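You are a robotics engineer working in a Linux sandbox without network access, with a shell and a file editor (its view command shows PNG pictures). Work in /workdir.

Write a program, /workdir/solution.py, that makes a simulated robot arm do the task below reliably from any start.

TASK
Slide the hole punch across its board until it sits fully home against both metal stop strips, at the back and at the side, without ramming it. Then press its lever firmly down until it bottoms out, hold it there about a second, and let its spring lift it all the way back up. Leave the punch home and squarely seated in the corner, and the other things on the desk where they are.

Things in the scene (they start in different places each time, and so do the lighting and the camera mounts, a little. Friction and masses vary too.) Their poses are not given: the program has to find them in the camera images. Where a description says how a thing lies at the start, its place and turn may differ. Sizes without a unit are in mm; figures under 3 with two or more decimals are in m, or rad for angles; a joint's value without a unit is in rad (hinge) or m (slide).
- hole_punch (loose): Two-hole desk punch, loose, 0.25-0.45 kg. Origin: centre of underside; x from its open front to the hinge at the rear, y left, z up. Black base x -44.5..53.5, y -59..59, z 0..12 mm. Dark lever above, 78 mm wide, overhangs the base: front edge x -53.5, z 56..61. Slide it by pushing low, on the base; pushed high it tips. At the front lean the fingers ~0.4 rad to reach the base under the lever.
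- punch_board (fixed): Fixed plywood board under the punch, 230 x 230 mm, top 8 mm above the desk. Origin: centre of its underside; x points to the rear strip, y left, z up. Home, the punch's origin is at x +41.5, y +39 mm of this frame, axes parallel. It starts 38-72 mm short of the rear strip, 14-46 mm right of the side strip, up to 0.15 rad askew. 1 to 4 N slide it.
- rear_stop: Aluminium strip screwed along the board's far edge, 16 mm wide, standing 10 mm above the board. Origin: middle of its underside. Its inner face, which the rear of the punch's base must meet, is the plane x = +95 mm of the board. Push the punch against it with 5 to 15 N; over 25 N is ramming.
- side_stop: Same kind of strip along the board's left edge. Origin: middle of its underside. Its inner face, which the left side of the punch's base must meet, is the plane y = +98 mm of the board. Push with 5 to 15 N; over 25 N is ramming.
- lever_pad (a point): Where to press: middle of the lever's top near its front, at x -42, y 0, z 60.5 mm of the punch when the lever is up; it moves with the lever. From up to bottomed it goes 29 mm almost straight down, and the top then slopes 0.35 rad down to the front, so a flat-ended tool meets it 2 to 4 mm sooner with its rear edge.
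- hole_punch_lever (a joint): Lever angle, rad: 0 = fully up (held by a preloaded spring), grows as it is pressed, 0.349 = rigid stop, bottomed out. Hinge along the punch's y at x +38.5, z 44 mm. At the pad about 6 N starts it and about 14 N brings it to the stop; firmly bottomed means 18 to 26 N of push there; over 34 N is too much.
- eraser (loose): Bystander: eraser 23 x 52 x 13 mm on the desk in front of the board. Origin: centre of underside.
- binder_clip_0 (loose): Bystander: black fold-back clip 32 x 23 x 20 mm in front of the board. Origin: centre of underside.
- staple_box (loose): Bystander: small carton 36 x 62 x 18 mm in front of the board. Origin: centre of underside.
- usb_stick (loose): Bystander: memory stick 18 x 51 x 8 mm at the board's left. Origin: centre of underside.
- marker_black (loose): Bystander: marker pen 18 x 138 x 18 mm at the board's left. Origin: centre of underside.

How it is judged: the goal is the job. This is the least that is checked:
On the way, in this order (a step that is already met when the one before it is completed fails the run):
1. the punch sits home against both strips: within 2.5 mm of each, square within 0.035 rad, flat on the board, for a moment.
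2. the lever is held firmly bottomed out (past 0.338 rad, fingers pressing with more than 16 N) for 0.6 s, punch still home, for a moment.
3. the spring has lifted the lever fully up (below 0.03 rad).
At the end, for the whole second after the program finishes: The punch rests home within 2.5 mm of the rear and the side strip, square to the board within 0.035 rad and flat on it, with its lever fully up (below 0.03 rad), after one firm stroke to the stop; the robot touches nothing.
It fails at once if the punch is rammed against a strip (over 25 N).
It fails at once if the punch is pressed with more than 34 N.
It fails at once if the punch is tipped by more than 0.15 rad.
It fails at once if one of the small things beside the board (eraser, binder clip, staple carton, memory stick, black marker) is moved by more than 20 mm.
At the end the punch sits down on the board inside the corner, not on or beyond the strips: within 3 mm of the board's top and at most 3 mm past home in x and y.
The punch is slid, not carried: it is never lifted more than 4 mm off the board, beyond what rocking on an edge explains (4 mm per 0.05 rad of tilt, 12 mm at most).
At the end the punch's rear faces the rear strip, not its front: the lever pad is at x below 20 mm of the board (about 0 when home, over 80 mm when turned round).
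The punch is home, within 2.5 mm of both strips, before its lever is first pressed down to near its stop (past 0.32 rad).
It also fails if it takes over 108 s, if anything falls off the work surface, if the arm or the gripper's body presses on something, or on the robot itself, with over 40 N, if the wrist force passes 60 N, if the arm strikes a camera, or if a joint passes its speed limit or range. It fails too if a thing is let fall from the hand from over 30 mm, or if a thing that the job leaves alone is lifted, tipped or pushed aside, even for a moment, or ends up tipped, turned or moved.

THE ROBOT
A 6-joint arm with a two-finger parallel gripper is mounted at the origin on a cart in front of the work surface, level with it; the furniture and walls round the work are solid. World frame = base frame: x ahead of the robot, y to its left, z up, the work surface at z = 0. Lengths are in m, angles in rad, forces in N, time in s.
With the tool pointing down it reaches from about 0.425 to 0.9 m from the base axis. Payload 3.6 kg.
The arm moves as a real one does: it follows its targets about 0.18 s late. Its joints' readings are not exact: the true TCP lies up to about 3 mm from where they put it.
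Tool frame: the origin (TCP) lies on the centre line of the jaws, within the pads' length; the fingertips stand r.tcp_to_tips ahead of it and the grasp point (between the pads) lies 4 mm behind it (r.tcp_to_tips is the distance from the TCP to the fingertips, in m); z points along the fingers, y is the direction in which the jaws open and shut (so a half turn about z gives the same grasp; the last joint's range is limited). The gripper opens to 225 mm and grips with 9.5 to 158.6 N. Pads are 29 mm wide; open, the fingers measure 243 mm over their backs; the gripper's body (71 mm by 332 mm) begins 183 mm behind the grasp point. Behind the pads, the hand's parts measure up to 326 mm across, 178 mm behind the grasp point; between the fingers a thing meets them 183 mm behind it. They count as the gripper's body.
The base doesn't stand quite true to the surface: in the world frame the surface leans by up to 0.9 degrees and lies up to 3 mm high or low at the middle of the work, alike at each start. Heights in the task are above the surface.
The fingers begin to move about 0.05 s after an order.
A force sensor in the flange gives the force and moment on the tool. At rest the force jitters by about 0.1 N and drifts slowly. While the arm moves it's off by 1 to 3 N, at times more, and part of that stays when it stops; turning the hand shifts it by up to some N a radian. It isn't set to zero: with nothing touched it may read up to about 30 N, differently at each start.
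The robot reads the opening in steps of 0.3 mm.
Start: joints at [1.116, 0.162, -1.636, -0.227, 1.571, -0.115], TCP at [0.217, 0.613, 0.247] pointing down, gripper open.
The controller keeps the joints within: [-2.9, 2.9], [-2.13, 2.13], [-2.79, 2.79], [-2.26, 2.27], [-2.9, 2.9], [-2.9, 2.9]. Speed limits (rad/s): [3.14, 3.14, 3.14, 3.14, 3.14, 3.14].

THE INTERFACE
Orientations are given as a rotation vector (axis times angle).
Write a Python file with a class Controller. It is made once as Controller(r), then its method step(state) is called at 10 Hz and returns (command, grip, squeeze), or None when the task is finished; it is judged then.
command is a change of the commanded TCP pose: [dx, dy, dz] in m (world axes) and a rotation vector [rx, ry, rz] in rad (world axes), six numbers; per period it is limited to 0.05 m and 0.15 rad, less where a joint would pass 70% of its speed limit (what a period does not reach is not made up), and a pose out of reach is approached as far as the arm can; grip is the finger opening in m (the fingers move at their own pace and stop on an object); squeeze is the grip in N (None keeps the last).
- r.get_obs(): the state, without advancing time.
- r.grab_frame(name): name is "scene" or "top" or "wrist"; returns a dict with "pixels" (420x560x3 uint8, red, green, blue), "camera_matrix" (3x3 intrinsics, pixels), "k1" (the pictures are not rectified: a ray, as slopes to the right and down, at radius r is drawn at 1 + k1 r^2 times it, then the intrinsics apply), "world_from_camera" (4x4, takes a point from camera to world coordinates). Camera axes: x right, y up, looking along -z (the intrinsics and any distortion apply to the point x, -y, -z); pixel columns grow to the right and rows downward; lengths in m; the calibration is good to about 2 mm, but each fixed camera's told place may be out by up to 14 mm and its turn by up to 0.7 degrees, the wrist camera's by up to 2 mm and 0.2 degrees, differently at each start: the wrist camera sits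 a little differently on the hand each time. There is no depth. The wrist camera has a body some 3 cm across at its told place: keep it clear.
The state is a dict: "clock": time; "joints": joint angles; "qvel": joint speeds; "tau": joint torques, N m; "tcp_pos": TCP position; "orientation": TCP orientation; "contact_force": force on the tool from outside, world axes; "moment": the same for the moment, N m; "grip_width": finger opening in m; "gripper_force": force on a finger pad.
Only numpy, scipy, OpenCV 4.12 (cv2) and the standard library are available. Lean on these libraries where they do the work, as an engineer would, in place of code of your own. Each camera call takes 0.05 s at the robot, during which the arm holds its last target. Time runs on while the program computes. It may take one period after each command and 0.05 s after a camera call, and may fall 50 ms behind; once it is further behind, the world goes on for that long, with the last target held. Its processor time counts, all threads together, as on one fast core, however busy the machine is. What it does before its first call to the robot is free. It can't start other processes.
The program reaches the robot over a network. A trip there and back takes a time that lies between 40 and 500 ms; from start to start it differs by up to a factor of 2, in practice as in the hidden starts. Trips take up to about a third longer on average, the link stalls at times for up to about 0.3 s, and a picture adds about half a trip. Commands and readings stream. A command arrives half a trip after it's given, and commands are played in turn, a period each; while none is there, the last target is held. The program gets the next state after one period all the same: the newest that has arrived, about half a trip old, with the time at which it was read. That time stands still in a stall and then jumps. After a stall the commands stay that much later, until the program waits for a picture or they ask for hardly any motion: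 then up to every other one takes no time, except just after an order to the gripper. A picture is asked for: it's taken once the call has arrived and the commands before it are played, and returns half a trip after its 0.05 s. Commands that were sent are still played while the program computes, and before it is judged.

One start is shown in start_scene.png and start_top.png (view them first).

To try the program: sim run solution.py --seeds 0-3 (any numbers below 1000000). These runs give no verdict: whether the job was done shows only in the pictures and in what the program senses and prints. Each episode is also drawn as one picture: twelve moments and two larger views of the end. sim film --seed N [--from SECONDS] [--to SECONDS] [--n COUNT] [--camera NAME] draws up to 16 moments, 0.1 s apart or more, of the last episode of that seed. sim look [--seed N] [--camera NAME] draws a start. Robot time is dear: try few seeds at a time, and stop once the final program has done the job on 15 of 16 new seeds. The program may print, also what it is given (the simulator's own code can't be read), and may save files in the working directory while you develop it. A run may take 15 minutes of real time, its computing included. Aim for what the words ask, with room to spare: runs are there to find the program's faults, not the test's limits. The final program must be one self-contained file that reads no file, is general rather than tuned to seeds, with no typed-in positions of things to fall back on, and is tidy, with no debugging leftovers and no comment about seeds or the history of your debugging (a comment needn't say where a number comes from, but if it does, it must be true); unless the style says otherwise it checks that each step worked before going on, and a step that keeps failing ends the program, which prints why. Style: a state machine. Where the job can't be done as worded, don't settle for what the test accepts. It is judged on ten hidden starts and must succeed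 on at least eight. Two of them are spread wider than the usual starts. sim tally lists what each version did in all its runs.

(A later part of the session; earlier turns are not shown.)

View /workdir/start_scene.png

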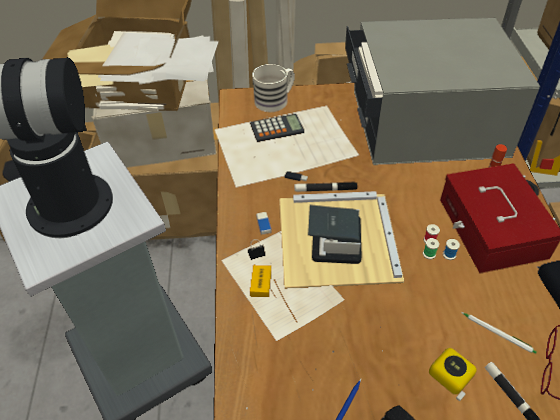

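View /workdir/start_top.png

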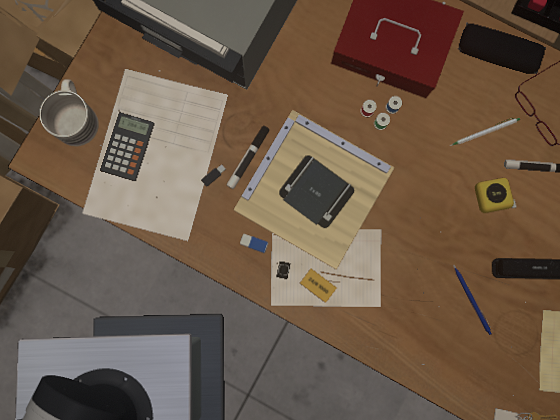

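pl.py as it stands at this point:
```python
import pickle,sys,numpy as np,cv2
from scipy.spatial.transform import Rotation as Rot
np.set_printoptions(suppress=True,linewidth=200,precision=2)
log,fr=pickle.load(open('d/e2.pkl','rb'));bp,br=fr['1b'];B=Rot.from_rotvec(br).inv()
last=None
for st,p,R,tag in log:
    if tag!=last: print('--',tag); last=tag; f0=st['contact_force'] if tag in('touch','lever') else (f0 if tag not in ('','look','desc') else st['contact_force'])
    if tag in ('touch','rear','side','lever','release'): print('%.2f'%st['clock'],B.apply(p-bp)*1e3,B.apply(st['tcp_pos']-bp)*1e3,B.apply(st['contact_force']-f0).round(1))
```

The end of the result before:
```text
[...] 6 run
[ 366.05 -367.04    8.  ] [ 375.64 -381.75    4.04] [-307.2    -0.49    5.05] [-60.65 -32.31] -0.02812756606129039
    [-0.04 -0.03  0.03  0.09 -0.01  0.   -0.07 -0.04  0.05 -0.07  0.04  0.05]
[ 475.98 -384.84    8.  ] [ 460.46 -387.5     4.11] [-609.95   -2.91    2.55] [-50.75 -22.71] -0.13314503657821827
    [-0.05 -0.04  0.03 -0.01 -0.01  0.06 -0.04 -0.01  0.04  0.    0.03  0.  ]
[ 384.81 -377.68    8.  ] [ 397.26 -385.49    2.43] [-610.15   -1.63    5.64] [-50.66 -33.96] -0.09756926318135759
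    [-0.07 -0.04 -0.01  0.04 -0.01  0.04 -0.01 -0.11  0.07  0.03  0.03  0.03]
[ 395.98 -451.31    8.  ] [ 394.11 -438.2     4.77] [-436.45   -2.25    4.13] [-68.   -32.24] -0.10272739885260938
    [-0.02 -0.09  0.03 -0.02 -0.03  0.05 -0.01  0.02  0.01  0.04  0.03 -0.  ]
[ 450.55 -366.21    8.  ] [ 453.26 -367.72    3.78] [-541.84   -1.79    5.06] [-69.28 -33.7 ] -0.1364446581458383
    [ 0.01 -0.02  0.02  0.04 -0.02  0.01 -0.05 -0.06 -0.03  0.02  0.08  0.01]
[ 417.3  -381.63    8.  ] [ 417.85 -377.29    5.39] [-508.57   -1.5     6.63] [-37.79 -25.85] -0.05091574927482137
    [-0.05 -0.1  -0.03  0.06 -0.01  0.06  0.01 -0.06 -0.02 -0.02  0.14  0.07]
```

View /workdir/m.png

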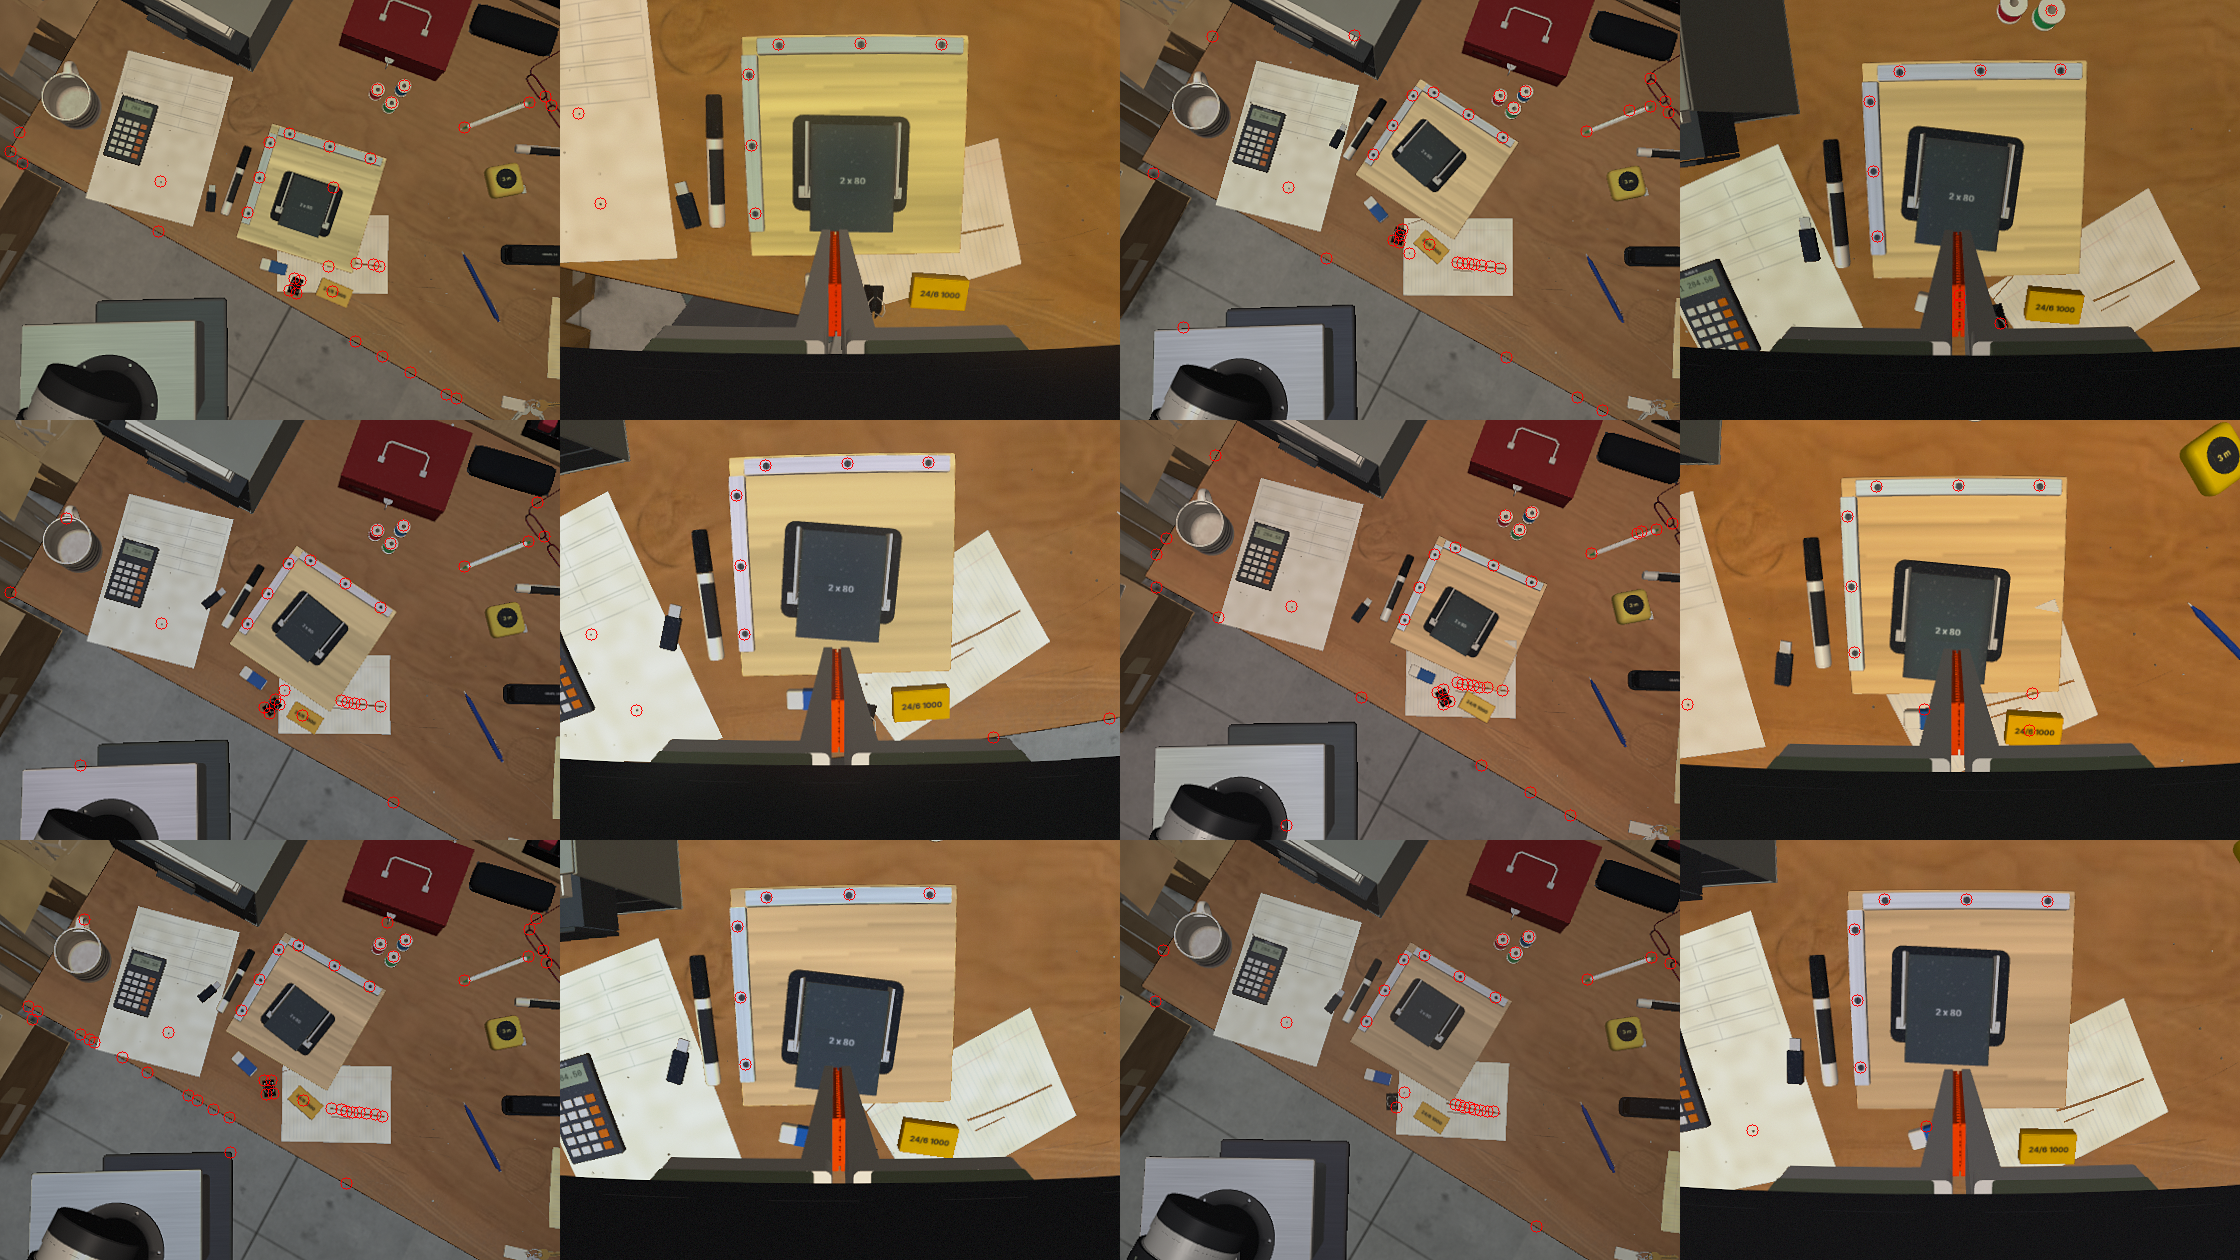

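```bash
cd /workdir; sed 's/range(1,46)/range(1,31)/; s/np.pi\*i\/45/np.pi*i\/30/; s#d/v_#d/w_#' e3.py > e4.py; sim run e4.py --seeds 1 | head -1; python - <<'E'
from p1_vision import *
import pickle,glob
np.set_printoptions(suppress=True,linewidth=200,precision=3)
top,f,st=pickle.load(open(glob.glob('d/w_*')[0],'rb'))
v=View(f);s=find_spots(v);im=f['pixels'].copy();print(s,v.pose.pos,st['tcp_pos'],v.footprint(.018))
for q in v.project(s): cv2.circle(im,tuple(q.astype(int)),6,(255,0,0),1)
cv2.imwrite('m.png',cv2.resize(im,None,fx=2,fy=2)[...,::-1])
E
cat p1_vision.py e2_ctl.py > e2.py; sim run e2.py --seeds 1; python pl.py > d/o.txt; wc d/o.txt; sed -n '1,260p' d/o.txt
```

```bash
cd /workdir; sed -n '261,500p' d/o.txt
```

View /workdir/m.png

```text
seed 1: ran (5.14 s, 0.05 s of it while the program computed)
[[ 0.347 -0.261  0.019]
 [ 0.408 -0.102  0.019]
 [ 0.413 -0.282  0.019]
 [ 0.447 -0.492  0.019]
 [ 0.48  -0.303  0.019]
 [ 0.505 -0.118  0.019]] [ 0.392 -0.285  0.46 ] [ 0.309 -0.259  0.175] (array([-0.031, -0.576]), array([0.58 , 0.121]))
seed 1: ran (66.94 s, 0.07 s of it while the program computed)
  peaks (forces smoothed over 0.04 s; joint_speed as a share of its limit): {'wrist_N': 33.61, 'joint_speed': 0.23}
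  printed:
    1 5.1167 [ 375.63845397 -381.75095269    4.04340062] [-0.30719513 -0.00048814  0.00504646] [-60.64847483 -32.31347467] -0.02812756606129039
    dz 0.00022072083561642739
    rear 0.00021050515437574108
    2 29.8083 [ 375.64585024 -382.10343607    3.76740026] [-0.30741183 -0.00334794  0.00611669] [  0.26858525 -31.66310986] -0.000519486491021618
    side -0.002787956796316625
    3 44.0 [ 375.56887563 -382.11137148    3.99878228] [-0.30737607 -0.00147512  0.00415755] [0.12733225 0.03183432] 0.0006104844667530662
    4 65.4 [ 375.63322415 -382.12961214    3.89318736] [-0.30730802 -0.00181847  0.00508043] [-3.67188001 -2.18405135] -0.052986509079967645
seed 1 drawn, picture: /workdir/pics/film_11_1.png
1 run
  407  4270 26877 d/o.txt
-- 
-- look
-- desc
-- touch
8.02 [-89.12   8.66  13.  ] [-89.25   8.87  19.75] [0. 0. 0.]
8.12 [-89.12   8.66  13.  ] [-89.25   8.85  16.46] [ 0.3 -0.2 -0.4]
8.22 [-89.12   8.66  13.  ] [-89.22   8.79  14.66] [ 0.3  0.  -1.1]
8.32 [-89.12   8.66  13.  ] [-89.19   8.77  13.91] [ 0.  -0.7 -0.4]
8.42 [-89.12   8.66  13.  ] [-89.13   8.72  13.71] [ 0.3 -0.5 -0.1]
8.52 [-89.12   8.66  13.  ] [-89.16   8.74  13.61] [ 0.1 -0.6 -0.1]
8.62 [-89.12   8.66  13.  ] [-89.16   8.75  13.58] [ 0.1 -0.5 -0.2]
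8.72 [-89.12   8.66  13.  ] [-89.16   8.75  13.55] [ 0.2 -0.5 -0.4]
8.82 [-89.12   8.65  12.85] [-89.15   8.74  13.56] [ 0.2 -0.7 -0.1]
8.92 [-89.12   8.65  12.7 ] [-89.19   8.75  13.53] [ 0.1 -0.5 -0.3]
9.02 [-89.12   8.65  12.55] [-89.2    8.76  13.5 ] [ 0.2 -0.6 -0.2]
9.12 [-89.12   8.65  12.4 ] [-89.33   8.87  13.31] [ 0.3 -0.7 -0.1]
9.22 [-89.12   8.65  12.25] [-89.13   8.74  13.35] [ 0.5 -0.5  0.1]
9.32 [-89.12   8.65  12.1 ] [-89.13   8.72  13.21] [ 0.2 -0.4 -0.3]
9.42 [-89.12   8.65  11.95] [-89.18   8.75  13.02] [ 0.2 -0.4 -0.2]
9.52 [-89.12   8.65  11.8 ] [-89.17   8.74  12.88] [ 0.2 -0.5 -0.1]
9.62 [-89.12   8.65  11.65] [-89.17   8.76  12.72] [ 0.2 -0.3 -0. ]
9.72 [-89.12   8.65  11.5 ] [-89.17   8.79  12.57] [ 0.5 -0.4 -0.1]
9.82 [-89.12   8.65  11.35] [-89.19   8.78  12.41] [ 0.3 -0.4  0. ]
9.92 [-89.12   8.65  11.2 ] [-89.21   8.78  12.26] [ 0.1 -0.6 -0.2]
10.02 [-89.12   8.65  11.05] [-89.17   8.74  12.14] [ 0.1 -0.3 -0.4]
10.12 [-89.12   8.64  10.9 ] [-89.17   8.76  11.99] [ 0.3 -0.6 -0.3]
10.22 [-89.12   8.64  10.75] [-89.2    8.78  11.81] [ 0.6 -0.5 -0.3]
10.32 [-89.12   8.64  10.6 ] [-89.19   8.75  11.67] [ 0.5 -0.6 -0.1]
10.42 [-89.12   8.64  10.45] [-89.18   8.76  11.52] [ 0.3 -0.3 -0.3]
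10.52 [-89.12   8.64  10.3 ] [-89.2    8.75  11.37] [ 0.5 -0.6 -0.1]
10.62 [-89.12   8.64  10.15] [-89.19   8.76  11.22] [ 0.6 -0.2 -0.2]
10.72 [-89.12   8.64  10.  ] [-89.08   8.94  11.06] [ 0.3 -0.6 -0.2]
10.82 [-89.12   8.64   9.85] [-89.01   9.03  10.93] [ 0.3 -0.4 -0.3]
10.92 [-89.12   8.64   9.7 ] [-89.01   9.03  10.77] [ 0.6 -0.4 -0.3]
11.02 [-89.12   8.64   9.55] [-89.01   9.02  10.63] [ 0.5 -0.5 -0.2]
11.12 [-89.12   8.64   9.4 ] [-89.     9.04  10.48] [ 0.6 -0.5 -0.2]
11.22 [-89.12   8.64   9.25] [-89.01   9.    10.32] [ 0.5 -0.3 -0. ]
11.32 [-89.12   8.64   9.1 ] [-89.03   9.03  10.17] [ 0.5 -0.3 -0.2]
11.42 [-89.12   8.63   8.95] [-89.     9.01  10.04] [ 0.5 -0.4 -0.4]
11.52 [-89.12   8.63   8.8 ] [-89.02   9.03   9.86] [ 0.7 -0.6 -0.2]
11.62 [-89.12   8.63   8.65] [-89.     9.03   9.73] [ 0.3 -0.6 -0.4]
11.72 [-89.12   8.63   8.5 ] [-89.02   9.     9.58] [ 0.7 -0.8 -0.3]
11.82 [-89.12   8.63   8.35] [-89.03   9.04   9.41] [ 0.5 -0.6 -0.5]
11.92 [-89.12   8.63   8.2 ] [-88.99   9.02   9.28] [ 0.3 -0.6 -0.4]
12.02 [-89.12   8.63   8.05] [-89.02   9.03   9.12] [ 0.7 -0.7 -0.4]
12.12 [-89.12   8.63   7.9 ] [-89.     9.03   8.97] [ 0.5 -0.6 -0.4]
12.22 [-89.12   8.63   7.75] [-89.     9.01   8.84] [ 0.7 -0.5 -0.3]
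12.32 [-89.12   8.63   7.6 ] [-88.99   9.04   8.67] [ 0.5 -0.7 -0.3]
12.42 [-89.12   8.63   7.45] [-89.02   9.02   8.52] [ 0.5 -0.9 -0. ]
12.52 [-89.12   8.63   7.3 ] [-89.     9.01   8.38] [-0.1 -0.3  1.1]
12.62 [-89.12   8.63   7.3 ] [-88.97   8.99   8.31] [-4.1  2.1  9.6]
12.72 [-89.12   8.63   7.3 ] [-88.95   8.96   8.27] [-8.8  4.4 18.2]
12.82 [-89.12   8.63   7.3 ] [-88.94   8.93   8.25] [-12.4   6.6  25.5]
12.92 [-89.12   8.63   7.3 ] [-88.94   8.91   8.24] [-13.9   7.1  28. ]
13.02 [-89.12   8.63   7.3 ] [-88.93   8.96   8.22] [-14.    7.2  28.4]
13.12 [-89.12   8.63   7.3 ] [-88.92   8.92   8.24] [-14.1   7.4  28.6]
13.22 [-89.12   8.63   7.3 ] [-88.92   8.91   8.25] [-14.    7.2  28.8]
13.32 [-89.12   8.63   7.3 ] [-88.91   8.93   8.25] [-14.3   7.4  28.7]
13.42 [-89.12   8.63   7.3 ] [-88.92   8.94   8.24] [-14.3   7.4  28.6]
13.52 [-89.12   8.63   7.3 ] [-88.92   8.89   8.27] [-14.4   7.5  28.8]
13.62 [-89.12   8.63   7.3 ] [-88.93   8.89   8.25] [-14.2   7.3  28.5]
13.72 [-89.12   8.63   7.3 ] [-88.94   8.91   8.25] [-14.5   7.1  28.5]
13.82 [-89.12   8.63   7.3 ] [-88.94   8.94   8.22] [-14.3   7.4  28.6]
13.92 [-89.12   8.63   7.3 ] [-88.93   8.92   8.25] [-14.3   7.5  28.7]
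14.02 [-89.12   8.63   7.3 ] [-88.94   8.95   8.23] [-14.2   7.3  28.4]
-- fast
-- rear
18.42 [-22.5    6.69  12.22] [-23.5    7.06  12.75] [-1.6 -0.8  1.5]
18.52 [-22.5    6.69  12.22] [-22.94   7.05  12.74] [-1.7 -0.6  1.5]
18.62 [-22.5    6.69  12.22] [-22.66   7.05  12.71] [-1.4 -0.4  1.3]
18.72 [-22.5    6.69  12.22] [-22.5    7.02  12.73] [-1.5 -0.6  1.3]
18.82 [-22.5    6.69  12.22] [-22.47   7.01  12.73] [-1.6 -0.8  1.3]
18.92 [-22.5    6.69  12.22] [-22.45   6.99  12.75] [-1.6 -0.9  1.3]
19.02 [-22.5    6.69  12.22] [-22.42   6.99  12.77] [-1.6 -0.7  1.3]
19.12 [-22.5    6.69  12.22] [-22.43   6.99  12.76] [-1.9 -0.7  1.3]
19.22 [-22.4    6.69  12.22] [-22.44   7.    12.74] [-1.6 -0.9  1.4]
19.32 [-22.3    6.69  12.22] [-22.45   7.01  12.75] [-1.6 -0.7  1.5]
19.42 [-22.2    6.69  12.22] [-22.45   6.99  12.74] [-1.8 -0.8  1.4]
19.52 [-22.1    6.69  12.22] [-22.42   7.01  12.75] [-1.4 -1.6  1. ]
19.62 [-22.     6.69  12.22] [-22.41   7.07  12.73] [-0.9 -1.5  0.1]
19.72 [-21.9    6.69  12.22] [-22.36   7.1   12.75] [-2.4 -0.7 -1.3]
19.82 [-21.8    6.69  12.22] [-22.     7.01  12.73] [-0.9 -0.5 -0. ]
19.92 [-21.7    6.69  12.22] [-21.83   6.98  12.77] [-0.7 -0.9  0.4]
20.02 [-21.6    6.69  12.22] [-21.89   7.09  12.64] [-0.4 -1.  -0.4]
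20.12 [-21.5    6.69  12.22] [-21.82   7.08  12.67] [-0.8 -0.7 -0.3]
20.22 [-21.4    6.69  12.22] [-21.78   7.12  12.64] [-1.3 -0.5 -0.1]
20.32 [-21.3    6.69  12.22] [-21.69   7.1   12.65] [-0.9 -0.8 -0.7]
20.42 [-21.2    6.69  12.22] [-21.57   7.06  12.66] [-0.6 -0.6 -1.2]
20.52 [-21.1    6.69  12.22] [-21.47   7.07  12.67] [-0.8 -0.8 -1.3]
20.62 [-21.     6.69  12.22] [-21.36   7.05  12.68] [-0.6 -1.1 -1.5]
20.72 [-20.9    6.69  12.22] [-21.24   7.07  12.67] [-0.4 -1.  -1.6]
20.82 [-20.8    6.69  12.22] [-21.13   7.06  12.71] [-0.5 -1.1 -1.5]
20.92 [-20.7    6.69  12.22] [-21.02   7.04  12.71] [-0.7 -1.1 -1.7]
21.02 [-20.6    6.69  12.22] [-20.88   7.02  12.76] [-0.4 -0.7 -1.2]
21.12 [-20.5    6.69  12.22] [-20.81   7.02  12.73] [-0.5 -0.8 -1.5]
21.22 [-20.4    6.69  12.22] [-20.67   7.01  12.75] [-0.4 -0.9 -1.3]
21.32 [-20.3    6.69  12.22] [-20.58   7.02  12.76] [-0.6 -1.1 -1.2]
21.42 [-20.2    6.69  12.22] [-20.46   6.99  12.77] [-0.4 -0.8 -1.3]
21.52 [-20.1    6.69  12.22] [-20.38   6.99  12.76] [-0.6 -0.9 -1.4]
21.62 [-20.     6.69  12.22] [-20.31   7.02  12.74] [-0.7 -0.8 -1.2]
21.72 [-19.9    6.69  12.22] [-20.2    7.02  12.74] [-0.5 -0.9 -1.3]
21.82 [-19.8    6.69  12.22] [-20.11   7.02  12.74] [-0.3 -0.6 -1.1]
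21.92 [-19.7    6.69  12.22] [-19.98   7.02  12.74] [-0.5 -0.4 -1. ]
22.02 [-19.6    6.69  12.22] [-19.9    7.03  12.73] [-0.8 -0.7 -1.3]
22.12 [-19.5    6.69  12.22] [-19.78   7.01  12.76] [-0.7 -0.6 -1.3]
22.22 [-19.4    6.69  12.22] [-19.68   7.03  12.74] [-0.7 -0.7 -1. ]
22.32 [-19.3    6.69  12.22] [-19.59   7.02  12.75] [-0.5 -0.9 -1.1]
22.42 [-19.2    6.69  12.22] [-19.52   7.    12.74] [-0.7 -0.8 -1.1]
22.52 [-19.1    6.69  12.22] [-19.38   7.04  12.75] [-0.7 -1.  -1. ]
22.62 [-19.     6.69  12.22] [-19.3    6.99  12.76] [-0.7 -0.6 -0.9]
22.72 [-18.9    6.69  12.22] [-19.2    7.01  12.74] [-0.8 -0.8 -1. ]
22.82 [-18.8    6.69  12.22] [-19.09   7.02  12.76] [-0.7 -0.8 -0.8]
22.92 [-18.7    6.69  12.22] [-18.97   7.02  12.76] [-0.7 -0.3 -0.6]
23.02 [-18.6    6.69  12.22] [-18.92   7.    12.74] [-0.8 -0.3 -0.7]
23.12 [-18.5    6.69  12.22] [-18.77   7.03  12.76] [-0.8 -0.4 -0.7]
23.22 [-18.4    6.69  12.22] [-18.72   7.    12.74] [-0.5 -0.5 -0.7]
23.32 [-18.3    6.69  12.22] [-18.58   7.    12.76] [-0.9 -0.6 -0.7]
23.42 [-18.2    6.69  12.22] [-18.48   7.02  12.75] [-0.8 -0.5 -0.5]
23.52 [-18.1    6.69  12.22] [-18.36   7.    12.78] [-0.6 -0.5 -0.7]
23.62 [-18.     6.69  12.22] [-18.28   7.03  12.75] [-0.8 -0.6 -0.4]
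23.72 [-17.9    6.69  12.22] [-18.17   7.02  12.76] [-0.9 -0.7 -0.7]
23.82 [-17.8    6.69  12.22] [-18.09   7.05  12.73] [-0.8 -0.3 -0.2]
23.92 [-17.7    6.69  12.22] [-17.99   7.02  12.75] [-0.9 -0.5 -0.4]
24.02 [-17.6    6.69  12.22] [-17.94   7.01  12.72] [-0.4  0.3 -0.6]
24.12 [-17.5    6.69  12.22] [-17.91   6.95  12.73] [-0.8 -0.  -0.2]
24.22 [-17.4    6.69  12.22] [-17.79   6.92  12.74] [-1.1 -0.  -0.1]
24.32 [-17.3    6.69  12.22] [-17.67   6.89  12.76] [-0.8 -0.6 -0.4]
24.42 [-17.2    6.69  12.22] [-17.58   6.9   12.75] [-1.  -0.3 -0.4]
24.52 [-17.1    6.69  12.22] [-17.48   6.88  12.75] [-0.9 -0.3 -0.6]
24.62 [-17.     6.69  12.22] [-17.43   6.9   12.73] [-2.3 -0.4  0.8]
24.72 [-16.9    6.69  12.22] [-17.34   6.91  12.73] [-3.4  0.6  2.3]
24.82 [-16.8    6.69  12.22] [-17.32   6.9   12.72] [-5.6  0.7  4.5]
24.92 [-16.7    6.69  12.22] [-17.35   6.91  12.66] [-6.   1.6  5.3]
25.02 [-16.6    6.69  12.22] [-17.33   6.89  12.65] [-6.9  2.1  6.7]
25.12 [-16.6    6.69  12.22] [-17.32   6.88  12.64] [-8.   2.6  8.1]
25.22 [-16.6    6.69  12.22] [-17.29   6.86  12.63] [-9.1  3.5  9.2]
25.32 [-16.6    6.69  12.22] [-17.31   6.84  12.59] [-9.7  3.8 10.3]
25.42 [-16.6    6.69  12.22] [-17.27   6.83  12.6 ] [-10.5   3.9  10.5]
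25.52 [-16.6    6.69  12.22] [-17.3    6.85  12.58] [-10.5   4.   10.7]
25.62 [-16.6    6.69  12.22] [-17.29   6.84  12.58] [-10.4   4.2  10.6]
25.72 [-16.6    6.69  12.22] [-17.28   6.85  12.59] [-10.5   4.2  10.6]
25.82 [-16.6    6.69  12.22] [-17.28   6.84  12.58] [-10.4   4.   10.7]
25.92 [-16.6    6.69  12.22] [-17.3    6.85  12.58] [-10.3   4.   10.7]
26.02 [-16.6    6.69  12.22] [-17.29   6.84  12.59] [-10.4   4.1  10.5]
26.12 [-16.6    6.69  12.22] [-17.26   6.84  12.6 ] [-10.3   4.   10.8]
26.22 [-16.6    6.69  12.22] [-17.26   6.86  12.6 ] [-10.3   4.   10.8]
26.32 [-16.6    6.69  12.22] [-17.26   6.82  12.61] [-10.3   4.   10.8]
26.42 [-16.6    6.69  12.22] [-17.31   6.85  12.58] [-10.5   3.9  10.7]
26.52 [-16.6    6.69  12.22] [-17.3    6.83  12.59] [-10.3   4.2  10.8]
-- back
-- look
-- desc
-- fast
-- side
35.20 [ 46.84 -34.36  12.04] [ 46.93 -35.12  12.57] [ 0.2 -0.9 -0.2]
35.30 [ 46.84 -34.36  12.04] [ 46.92 -34.53  12.57] [ 0.2 -0.6 -0.2]
35.40 [ 46.84 -34.36  12.04] [ 46.93 -34.22  12.56] [ 0.1 -0.7 -0.3]
35.50 [ 46.84 -34.36  12.04] [ 46.95 -34.11  12.59] [ 0.2 -1.2 -0.1]
35.60 [ 46.84 -34.36  12.04] [ 46.92 -34.03  12.57] [ 0.1 -1.   0. ]
35.70 [ 46.84 -34.36  12.04] [ 46.95 -34.01  12.59] [ 0.1 -1.  -0.1]
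35.80 [ 46.84 -34.36  12.04] [ 46.94 -34.02  12.59] [-0.1 -0.9 -0.2]
35.90 [ 46.84 -34.36  12.04] [ 46.92 -34.02  12.57] [ 0.  -0.9 -0.1]
36.00 [ 46.84 -34.26  12.04] [ 46.92 -33.97  12.54] [ 0.  -1.  -0.2]
36.10 [ 46.84 -34.16  12.04] [ 46.93 -34.01  12.57] [-0.1 -0.9 -0. ]
36.20 [ 46.84 -34.06  12.04] [ 46.96 -34.    12.58] [-0.3 -1.1 -0.1]
36.30 [ 46.84 -33.96  12.04] [ 46.94 -33.94  12.55] [-0.4 -0.9 -0.1]
36.40 [ 46.84 -33.86  12.04] [ 46.98 -33.88  12.56] [-0.1 -1.   0. ]
36.50 [ 46.84 -33.76  12.04] [ 47.02 -33.81  12.56] [-0.1 -0.9 -0.2]
36.60 [ 46.84 -33.66  12.04] [ 47.07 -33.77  12.58] [-0.1 -1.1 -0.1]
36.70 [ 46.84 -33.56  12.04] [ 47.01 -33.64  12.55] [-0.1 -1.4  0.9]
36.80 [ 46.84 -33.46  12.04] [ 46.84 -33.37  12.55] [ 0.  -1.  -0.4]
36.90 [ 46.84 -33.36  12.04] [ 46.82 -33.27  12.58] [ 0.  -1.1 -0.3]
37.00 [ 46.84 -33.26  12.04] [ 46.87 -33.2   12.59] [ 0.  -1.1 -0.3]
37.10 [ 46.84 -33.16  12.04] [ 46.9  -33.14  12.6 ] [ 0.2 -0.9 -0. ]
37.20 [ 46.84 -33.06  12.05] [ 46.91 -33.07  12.6 ] [ 0.4 -1.  -0.3]
37.30 [ 46.84 -32.96  12.05] [ 46.93 -32.93  12.58] [ 0.1 -1.1 -0.1]
37.40 [ 46.84 -32.86  12.05] [ 46.86 -32.96  12.57] [ 0.5 -0.3  0.4]
37.50 [ 46.84 -32.76  12.05] [ 46.8  -32.9   12.58] [ 0.5 -0.7  0.2]
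37.60 [ 46.84 -32.66  12.05] [ 46.78 -32.82  12.58] [ 0.5 -1.   0.4]
37.70 [ 46.84 -32.56  12.05] [ 46.81 -32.76  12.59] [ 0.3 -1.3  0.7]
37.80 [ 46.84 -32.46  12.05] [ 46.78 -32.62  12.58] [ 0.3 -1.1  0.9]
37.90 [ 46.84 -32.36  12.05] [ 46.77 -32.51  12.56] [-0.4 -1.1  0.5]
38.00 [ 46.84 -32.26  12.05] [ 46.83 -32.46  12.57] [ 0.1 -0.9  0.4]
38.10 [ 46.84 -32.16  12.05] [ 46.87 -32.38  12.58] [ 0.1 -1.1  0.8]
38.20 [ 46.84 -32.06  12.05] [ 46.86 -32.36  12.56] [ 0.  -1.9  1.1]
38.30 [ 46.84 -31.96  12.05] [ 46.87 -32.31  12.56] [-0.4 -2.8  1.5]
38.40 [ 46.84 -31.86  12.05] [ 46.87 -32.28  12.54] [-0.3 -4.   1.8]
38.50 [ 46.84 -31.76  12.05] [ 46.7  -32.23  12.64] [ 0.3 -4.2 -1. ]
38.60 [ 46.84 -31.66  12.05] [ 46.73 -32.24  12.78] [-0.1 -4.8 -0.9]
38.70 [ 46.84 -31.56  12.05] [ 46.73 -32.21  12.81] [ 0.1 -5.7 -0.8]
38.80 [ 46.84 -31.46  12.05] [ 46.74 -32.19  12.84] [ 0.7 -6.1 -0.8]
38.90 [ 46.84 -31.36  12.05] [ 46.74 -32.22  12.91] [ 0.6 -6.6 -1.2]
39.00 [ 46.84 -31.26  12.05] [ 46.71 -32.18  12.91] [ 1.  -6.8 -0.7]
39.10 [ 46.84 -31.26  12.05] [ 46.7  -32.15  12.92] [ 1.2 -7.2 -0.5]
39.20 [ 46.84 -31.26  12.05] [ 46.72 -32.21  13.03] [ 1.2 -7.9 -0.8]
39.30 [ 46.84 -31.26  12.05] [ 46.76 -32.16  13.05] [ 0.1 -7.  -0.4]
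39.40 [ 46.84 -31.26  12.05] [ 46.76 -32.18  13.07] [ 0.4 -7.8 -0.8]
39.50 [ 46.84 -31.26  12.05] [ 46.73 -32.16  13.05] [ 0.3 -8.  -0.9]
39.60 [ 46.84 -31.26  12.05] [ 46.74 -32.16  13.06] [ 0.5 -8.1 -0.8]
39.70 [ 46.84 -31.26  12.05] [ 46.73 -32.17  13.05] [ 0.6 -7.6 -0.8]
39.80 [ 46.84 -31.26  12.05] [ 46.72 -32.15  13.04] [ 0.4 -7.7 -0.7]
39.90 [ 46.84 -31.26  12.05] [ 46.74 -32.22  13.07] [ 0.4 -7.9 -0.9]
40.00 [ 46.84 -31.26  12.05] [ 46.75 -32.2   13.08] [ 0.3 -7.7 -0.9]
40.10 [ 46.84 -31.26  12.05] [ 46.73 -32.17  13.06] [ 0.5 -8.  -0.7]
40.20 [ 46.84 -31.26  12.05] [ 46.73 -32.16  13.06] [ 0.5 -7.7 -0.9]
40.30 [ 46.84 -31.26  12.05] [ 46.73 -32.16  13.05] [ 0.4 -7.9 -1. ]
40.40 [ 46.84 -31.26  12.05] [ 46.77 -32.16  13.08] [ 0.5 -8.  -0.7]
40.50 [ 46.84 -31.26  12.05] [ 46.77 -32.17  13.08] [ 0.6 -7.9 -0.8]
-- back
-- look
-- desc
-- lever
45.70 [-9.89 38.72 73.63] [-12.11  38.37  78.71] [0. 0. 0.]
45.80 [-9.89 38.72 73.63] [-10.89  38.81  76.31] [ 0.1  0.4 -0.2]
45.90 [-9.89 38.72 73.63] [-10.19  39.    74.99] [-0.2  0.5  0.2]
46.00 [-9.89 38.72 73.63] [-9.91 39.1  74.44] [-0.3  0.5  0.5]
46.10 [-9.89 38.72 73.63] [-9.74 39.12 74.3 ] [-0.2  0.8  0.3]
46.20 [-9.89 38.72 73.63] [-9.73 39.1  74.27] [-0.5  0.5  0.3]
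46.30 [-9.89 38.72 73.63] [-9.74 39.13 74.21] [-0.4  0.4  0.4]
46.40 [-9.89 38.72 73.63] [-9.75 39.15 74.19] [-0.5  0.6  0.4]
46.50 [-9.89 38.72 73.58] [-9.72 39.15 74.19] [-0.6  0.4  0.4]
46.60 [-9.89 38.72 73.42] [-9.75 39.17 74.17] [-0.4  0.5  0.5]
46.70 [-9.89 38.72 73.16] [-9.73 39.15 74.18] [-0.5  0.2  0.5]
46.80 [-9.89 38.72 72.81] [-9.81 39.2  74.06] [-0.1  0.3  0.5]
46.90 [-9.89 38.72 72.38] [-9.91 39.27 73.89] [-0.6  0.9 -0.2]
47.00 [-9.89 38.71 71.91] [-9.66 39.09 73.9 ] [-0.2  0.6  0.8]
47.10 [-9.89 38.71 71.39] [-9.71 39.11 73.57] [-0.2  0.7  0.3]
47.20 [-9.89 38.71 70.87] [-9.73 39.13 73.17] [-0.4  0.3  0.5]
47.30 [-9.89 38.71 70.36] [-9.76 39.14 72.7 ] [-0.4  0.3  0.3]
47.40 [-9.89 38.7  69.88] [-9.75 39.15 72.24] [-0.1  0.3  0.6]
47.50 [-9.89 38.7  69.46] [-9.89 38.94 71.73] [0.1 0.4 0.7]
47.60 [-9.89 38.7  69.11] [-9.91 38.9  71.22] [0.1 0.5 0.7]
47.70 [-9.89 38.7  68.85] [-9.92 38.9  70.72] [-0.   0.5  0.4]
47.80 [-9.89 38.7  68.69] [-9.89 38.9  70.3 ] [0.2 0.7 0.6]
47.90 [-9.89 38.7  68.63] [-9.91 38.93 69.88] [0.1 0.6 0.6]
48.00 [-9.89 38.7  68.63] [-9.93 38.91 69.58] [0.2 0.7 1. ]
48.10 [-10.03  38.7   67.99] [-9.86 38.87 69.42] [-1.3  1.4  3.4]
48.20 [-10.16  38.7   67.34] [-9.86 38.85 69.35] [-2.2  1.9  5.3]
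48.30 [-10.29  38.7   66.7 ] [-9.78 38.8  69.32] [-2.5  1.7  6.1]
48.40 [-10.41  38.7   66.05] [-9.73 38.77 69.07] [-2.8  1.8  7.1]
48.50 [-10.52  38.7   65.4 ] [-9.8  38.77 68.59] [-3.   1.1  7.1]
48.60 [-10.63  38.69  64.75] [-9.85 38.81 68.02] [-3.1  0.3  7.2]
48.70 [-10.74  38.69  64.1 ] [-9.9  38.83 67.44] [-3.3  0.2  7.1]
48.80 [-10.84  38.69  63.45] [-10.    38.84  66.79] [-2.7  0.6  7.1]
48.90 [-10.93  38.69  62.79] [-10.09  38.86  66.16] [-3.5 -0.   7.9]
49.00 [-11.02  38.69  62.14] [-10.2   38.86  65.53] [-3.3  0.2  8.1]
49.10 [-11.1   38.69  61.49] [-10.25  38.85  64.93] [-3.8  0.1  8.9]
49.20 [-11.17  38.69  60.83] [-10.34  38.86  64.3 ] [-4.6 -0.2  9.2]
49.30 [-11.24  38.69  60.18] [-10.4   38.88  63.67] [-4.8 -0.3  9.6]
49.40 [-11.31  38.69  59.52] [-10.47  38.86  63.04] [-4.5  0.3  9.3]
49.50 [-11.37  38.69  58.86] [-10.53  38.88  62.39] [-5.1 -0.3  9.8]
49.60 [-11.42  38.69  58.21] [-10.63  38.86  61.74] [-5.3  0.4  9.8]
49.70 [-11.47  38.69  57.55] [-10.68  38.88  61.09] [-5.2 -0.6 10.1]
49.80 [-11.51  38.69  56.89] [-10.73  38.87  60.47] [-4.9  0.1 10.3]
49.90 [-11.55  38.69  56.23] [-10.8   38.88  59.8 ] [-5.4 -0.2 10.9]
50.00 [-11.58  38.69  55.58] [-10.83  38.94  59.13] [-5.9 -0.1 10.9]
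50.10 [-11.61  38.69  54.92] [-10.84  38.9   58.52] [-5.6  0.  11. ]
50.20 [-11.63  38.68  54.26] [-10.9   38.93  57.83] [-6.4 -0.5 11.3]
50.30 [-11.64  38.68  53.6 ] [-10.95  38.92  57.19] [-6.   0.1 11.3]
50.40 [-11.65  38.68  52.94] [-10.94  38.92  56.55] [-6.   0.2 12.1]
```

```text
50.50 [-11.66  38.68  52.28] [-10.99  38.92  55.89] [-6.1 -0.  12.1]
50.60 [-11.65  38.68  51.62] [-11.02  38.95  55.2 ] [-6.   0.  12.1]
50.70 [-11.65  38.68  50.96] [-11.01  38.9   54.57] [-6.5  0.1 12.3]
50.80 [-11.63  38.68  50.3 ] [-11.05  38.92  53.9 ] [-6.5  0.1 12.4]
50.90 [-11.61  38.68  49.64] [-11.03  38.94  53.25] [-6.4  0.5 12.6]
51.00 [-11.59  38.68  48.99] [-11.03  38.92  52.59] [-6.8  0.5 12.7]
51.10 [-11.56  38.68  48.33] [-11.01  38.9   51.95] [-6.9  0.8 12.6]
51.20 [-11.52  38.68  47.67] [-10.98  38.91  51.3 ] [-6.9  1.3 12.6]
51.30 [-11.48  38.68  47.01] [-10.97  38.91  50.63] [-7.2  1.2 12.6]
51.40 [-11.43  38.68  46.35] [-10.99  38.9   49.94] [-6.8  1.2 13.2]
51.50 [-11.43  38.68  46.25] [-10.95  38.87  49.3 ] [-6.6  1.5 13.3]
51.60 [-11.42  38.68  46.15] [-10.92  38.87  48.63] [-7.2  1.8 13.4]
51.70 [-11.41  38.68  46.05] [-10.88  38.85  48.05] [-6.8  2.1 13.3]
51.80 [-11.4   38.68  45.95] [-10.86  38.85  47.65] [-6.6  2.6 13.5]
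51.90 [-11.39  38.68  45.85] [-10.83  38.8   47.47] [-6.6  2.4 13.8]
52.00 [-11.39  38.68  45.75] [-10.84  38.82  47.33] [-6.7  2.5 13.7]
52.10 [-11.38  38.68  45.65] [-10.84  38.82  47.2 ] [-6.5  2.5 13.7]
52.20 [-11.37  38.68  45.55] [-10.8   38.81  47.12] [-6.6  2.7 13.6]
52.30 [-11.36  38.68  45.45] [-10.81  38.83  47.01] [-6.7  2.8 13.6]
52.40 [-11.35  38.68  45.35] [-10.82  38.81  46.91] [-6.4  2.9 13.8]
52.50 [-11.34  38.68  45.25] [-10.79  38.83  46.82] [-6.4  3.  13.8]
52.60 [-11.33  38.68  45.15] [-10.79  38.82  46.71] [-6.5  2.9 13.9]
52.70 [-11.32  38.68  45.05] [-10.78  38.8   46.62] [-6.6  3.  14. ]
52.80 [-11.32  38.68  44.95] [-10.8   38.76  46.52] [-6.7  3.2 14.1]
52.90 [-11.31  38.68  44.85] [-10.8   38.81  46.4 ] [-6.6  3.4 13.9]
53.00 [-11.3   38.68  44.75] [-10.75  38.79  46.34] [-6.6  3.3 14. ]
53.10 [-11.29  38.68  44.65] [-10.74  38.79  46.23] [-6.5  3.2 13.9]
53.20 [-11.28  38.68  44.55] [-10.73  38.76  46.14] [-6.6  3.5 14.1]
53.30 [-11.27  38.68  44.45] [-10.73  38.77  46.03] [-6.6  3.5 14.2]
53.40 [-11.26  38.68  44.35] [-10.76  38.76  45.91] [-6.7  3.6 14.2]
53.50 [-11.25  38.68  44.25] [-10.75  38.78  45.79] [-6.5  3.6 14. ]
53.60 [-11.24  38.68  44.15] [-10.68  38.75  45.76] [-6.4  3.7 14. ]
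53.70 [-11.23  38.68  44.05] [-10.72  38.78  45.62] [-6.3  3.7 14.3]
53.80 [-11.21  38.68  43.95] [-10.7   38.78  45.52] [-6.4  3.7 14.1]
53.90 [-11.2   38.68  43.86] [-10.69  38.75  45.43] [-6.5  3.7 14.2]
54.00 [-11.19  38.68  43.76] [-10.69  38.77  45.31] [-6.3  4.  14.4]
54.10 [-11.18  38.68  43.66] [-10.67  38.71  45.24] [-6.4  3.8 14.2]
54.20 [-11.17  38.68  43.56] [-10.67  38.77  45.12] [-6.5  4.3 14.1]
54.30 [-11.16  38.68  43.46] [-10.64  38.71  45.06] [-6.4  4.1 14.6]
54.40 [-11.15  38.68  43.36] [-10.65  38.73  44.93] [-6.2  4.3 14.6]
54.50 [-11.14  38.68  43.26] [-10.63  38.72  44.84] [-6.5  4.6 14.5]
54.60 [-11.12  38.68  43.16] [-10.64  38.72  44.71] [-6.5  4.3 14.3]
54.70 [-11.11  38.68  43.06] [-10.65  38.73  44.6 ] [-6.2  4.5 14.3]
54.80 [-11.1   38.68  42.96] [-10.63  38.72  44.52] [-6.   4.5 14.2]
54.90 [-11.09  38.67  42.86] [-10.62  38.7   44.42] [-6.1  4.7 14.3]
55.00 [-11.08  38.67  42.76] [-10.58  38.69  44.36] [-6.   4.9 14.5]
55.10 [-11.06  38.67  42.66] [-10.6   38.7   44.22] [-6.2  4.9 14.3]
55.20 [-11.05  38.67  42.56] [-10.54  38.69  44.14] [-6.1  5.1 14.4]
55.30 [-11.04  38.67  42.46] [-10.57  38.69  44.03] [-5.8  5.4 14.4]
55.40 [-11.03  38.67  42.36] [-10.54  38.7   43.93] [-5.9  5.2 14.6]
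55.50 [-11.01  38.67  42.26] [-10.55  38.7   43.82] [-6.1  5.5 14.6]
55.60 [-11.    38.67  42.16] [-10.53  38.68  43.73] [-5.7  5.5 14.4]
55.70 [-10.99  38.67  42.06] [-10.53  38.71  43.62] [-5.7  5.7 14.5]
55.80 [-10.97  38.67  41.96] [-10.5   38.67  43.53] [-5.9  5.7 14.9]
55.90 [-10.96  38.67  41.86] [-10.52  38.66  43.42] [-5.8  6.  14.5]
56.00 [-10.95  38.67  41.76] [-10.5   38.64  43.33] [-5.7  5.9 14.8]
56.10 [-10.93  38.67  41.66] [-10.49  38.67  43.23] [-5.7  6.  14.7]
56.20 [-10.92  38.67  41.56] [-10.46  38.67  43.14] [-5.8  6.4 14.9]
56.30 [-10.91  38.67  41.46] [-10.45  38.63  43.06] [-5.9  6.3 14.8]
56.40 [-10.89  38.67  41.37] [-10.47  38.66  42.92] [-5.8  6.5 15. ]
56.50 [-10.88  38.67  41.27] [-10.45  38.66  42.82] [-5.6  6.3 14.7]
56.60 [-10.86  38.67  41.17] [-10.43  38.64  42.73] [-5.4  6.2 14.9]
56.70 [-10.85  38.67  41.07] [-10.41  38.63  42.65] [-5.5  6.7 14.9]
56.80 [-10.83  38.67  40.97] [-10.4   38.61  42.55] [-5.5  7.  14.8]
56.90 [-10.82  38.67  40.87] [-10.42  38.64  42.41] [-5.4  6.9 15.2]
57.00 [-10.81  38.67  40.77] [-10.38  38.62  42.33] [-5.3  6.8 15. ]
57.10 [-10.79  38.67  40.67] [-10.36  38.6   42.25] [-5.6  7.2 15. ]
57.20 [-10.78  38.67  40.57] [-10.37  38.61  42.14] [-5.3  7.4 15. ]
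57.30 [-10.76  38.67  40.47] [-10.38  38.58  42.02] [-5.3  7.4 15.2]
57.40 [-10.75  38.67  40.37] [-10.34  38.55  41.97] [-5.2  7.4 15.2]
57.50 [-10.73  38.67  40.27] [-10.31  38.59  41.85] [-5.4  7.6 15.4]
57.60 [-10.71  38.67  40.17] [-10.31  38.58  41.74] [-5.1  7.7 15.4]
57.70 [-10.7   38.67  40.08] [-10.32  38.58  41.62] [-5.3  7.9 15.4]
57.80 [-10.68  38.67  39.98] [-10.27  38.58  41.57] [-5.   8.1 15.5]
57.90 [-10.67  38.67  39.88] [-10.3   38.56  41.43] [-5.1  8.4 15.5]
58.00 [-10.65  38.67  39.78] [-10.26  38.54  41.36] [-5.1  8.2 15.4]
58.10 [-10.63  38.67  39.68] [-10.26  38.59  41.23] [-5.4  8.3 16.4]
58.20 [-10.62  38.67  39.58] [-10.23  38.54  41.18] [-6.4  9.1 17.8]
58.30 [-10.62  38.67  39.58] [-10.21  38.54  41.11] [-7.1  9.7 19.5]
58.40 [-10.62  38.67  39.58] [-10.16  38.48  41.08] [-8.3 10.2 20.9]
58.50 [-10.62  38.67  39.58] [-10.14  38.47  41.02] [-9.1 10.8 22.5]
58.60 [-10.62  38.67  39.58] [-10.13  38.46  41.01] [-9.5 11.  23.2]
58.70 [-10.62  38.67  39.58] [-10.16  38.48  40.95] [-9.5 10.9 23.3]
58.80 [-10.62  38.67  39.58] [-10.14  38.48  40.97] [-9.6 11.  23.3]
58.90 [-10.62  38.67  39.58] [-10.12  38.47  41.  ] [-9.5 11.  23.1]
59.00 [-10.62  38.67  39.58] [-10.14  38.48  40.98] [-9.7 11.1 23.2]
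59.10 [-10.62  38.67  39.58] [-10.11  38.46  41.  ] [-9.6 11.  23.3]
59.20 [-10.62  38.67  39.58] [-10.13  38.46  40.99] [-9.5 11.2 23. ]
59.30 [-10.62  38.67  39.58] [-10.12  38.49  40.98] [-9.7 11.1 23.1]
59.40 [-10.62  38.67  39.58] [-10.12  38.5   40.99] [-9.6 11.3 23.2]
59.50 [-10.62  38.67  39.58] [-10.13  38.47  40.99] [-9.8 11.  23.1]
59.60 [-10.62  38.67  39.58] [-10.14  38.47  40.99] [-9.6 11.2 23.3]
59.70 [-10.62  38.67  39.58] [-10.12  38.5   40.98] [-9.5 11.1 23.2]
-- release
59.80 [-10.62  38.67  39.58] [-10.12  38.46  40.99] [-9.6 11.  23.4]
59.90 [-10.63  38.67  39.63] [-10.15  38.47  40.96] [-9.6 11.1 23.2]
60.00 [-10.65  38.67  39.79] [-10.15  38.49  40.97] [-9.7 11.  23.3]
60.10 [-10.69  38.67  40.04] [-10.13  38.49  40.98] [-9.5 10.9 23.1]
60.20 [-10.75  38.67  40.4 ] [-10.18  38.5   40.95] [-9.5 11.1 23.2]
60.30 [-10.82  38.67  40.86] [-10.12  38.46  40.99] [-9.6 11.1 23.3]
60.40 [-10.9   38.67  41.41] [-10.11  38.47  40.99] [-9.6 11.1 23.2]
60.50 [-10.99  38.67  42.05] [-10.14  38.47  40.97] [-9.5 11.  23.2]
60.60 [-11.08  38.67  42.79] [-10.11  38.46  41.  ] [-9.7 11.1 23.2]
60.70 [-11.18  38.68  43.61] [-10.13  38.49  40.98] [-9.8 11.2 23.1]
60.80 [-11.27  38.68  44.5 ] [-10.17  38.48  40.96] [-9.2 10.6 23.9]
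60.90 [-11.36  38.68  45.47] [-10.37  38.66  40.98] [-1.3  6.9 21.4]
61.00 [-11.45  38.68  46.51] [-10.68  38.83  41.38] [ 5.1  1.8 15.5]
61.10 [-11.52  38.68  47.61] [-11.1   39.05  41.92] [ 5.2 -2.  15.3]
61.20 [-11.58  38.68  48.76] [-11.63  39.31  42.47] [ 5.2 -5.7 15.1]
61.30 [-11.62  38.68  49.96] [-11.81  39.4   43.38] [ 5.3 -6.7 14.5]
61.40 [-11.65  38.68  51.19] [-11.89  39.44  44.41] [ 4.  -7.8 13.5]
61.50 [-11.66  38.68  52.45] [-12.05  39.46  45.43] [ 4.7 -7.8 13.2]
61.60 [-11.64  38.68  53.74] [-12.14  39.43  46.56] [ 4.7 -7.8 12.8]
61.70 [-11.6   38.69  55.04] [-12.27  39.45  47.66] [ 4.6 -7.8 12.3]
61.80 [-11.55  38.69  56.34] [-12.37  39.49  48.81] [ 4.8 -7.8 12. ]
61.90 [-11.47  38.69  57.63] [-12.43  39.51  50.01] [ 3.7 -7.5 12.1]
62.00 [-11.37  38.69  58.91] [-12.71  39.5   51.08] [ 3.8 -7.9 10.8]
62.10 [-11.25  38.69  60.17] [-12.77  39.49  52.28] [ 3.4 -8.1 10.6]
62.20 [-11.11  38.69  61.4 ] [-12.84  39.49  53.45] [ 3.5 -8.2 10. ]
62.30 [-10.96  38.69  62.58] [-12.85  39.49  54.65] [ 2.8 -7.8  9.7]
62.40 [-10.79  38.69  63.73] [-12.88  39.45  55.81] [ 2.9 -7.9  8.6]
62.50 [-10.62  38.69  64.81] [-12.9   39.48  56.92] [ 2.6 -7.8  8.3]
62.60 [-10.45  38.7   65.84] [-12.9   39.49  58.  ] [ 2.5 -7.3  8.3]
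62.70 [-10.27  38.7   66.8 ] [-12.83  39.46  59.09] [ 2.8 -7.   8. ]
62.80 [-10.09  38.7   67.68] [-12.82  39.46  60.08] [ 2.3 -6.8  7. ]
62.90 [-9.92 38.7  68.49] [-12.75  39.44  61.05] [ 2.7 -6.   7.2]
63.00 [-9.76 38.7  69.21] [-12.7   39.42  61.94] [ 2.7 -5.5  6.9]
63.10 [-9.62 38.7  69.84] [-12.63  39.38  62.79] [ 2.5 -5.8  6.7]
63.20 [-9.49 38.7  70.39] [-12.56  39.33  63.57] [ 2.8 -4.8  6.5]
63.30 [-9.38 38.7  70.83] [-12.5   39.38  64.24] [ 2.8 -4.1  5.9]
63.40 [-9.29 38.7  71.19] [-12.45  39.32  64.86] [ 2.6 -3.9  5.7]
63.50 [-9.23 38.7  71.44] [-12.45  39.34  65.34] [ 2.3 -3.4  5.7]
63.60 [-9.19 38.7  71.59] [-12.43  39.35  65.77] [ 2.3 -2.7  5.5]
63.70 [-9.17 38.7  71.64] [-12.44  39.35  66.09] [ 2.6 -2.4  5.7]
63.80 [-9.65 38.55 72.6 ] [-12.49  39.36  66.32] [ 2.4 -2.4  5.3]
63.90 [-11.04  38.1   75.41] [-12.48  39.36  66.48] [ 2.2 -2.   5.1]
64.00 [-13.26  37.39  79.88] [-12.52  39.38  66.63] [ 2.4 -2.5  4.7]
64.10 [-16.15  36.46  85.7 ] [-12.77  39.54  67.26] [ 1.6 -3.   4.1]
64.20 [-19.51  35.39  92.49] [-13.31  40.    69.73] [1.1 0.7 1.1]
64.30 [-23.13  34.23  99.77] [-14.5   40.54  73.95] [ 0.8  0.9 -0.9]
64.40 [-26.74  33.07 107.05] [-15.66  39.2   80.52] [-0.7  1.1 -0.1]
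64.50 [-30.1   31.99 113.83] [-17.82  37.6   87.76] [0.4 1.  0.3]
64.60 [-32.99  31.07 119.66] [-20.93  35.89  95.18] [ 0.8  0.2 -0.3]
64.70 [-35.21  30.35 124.13] [-24.32  34.35 102.63] [0.2 1.3 0.1]
64.80 [-36.6   29.91 126.94] [-27.68  33.02 109.71] [-0.1  0.3  0.9]
64.90 [-37.08  29.76 127.89] [-30.79  31.92 116.04] [0.4 0.2 0.6]
-- look
```

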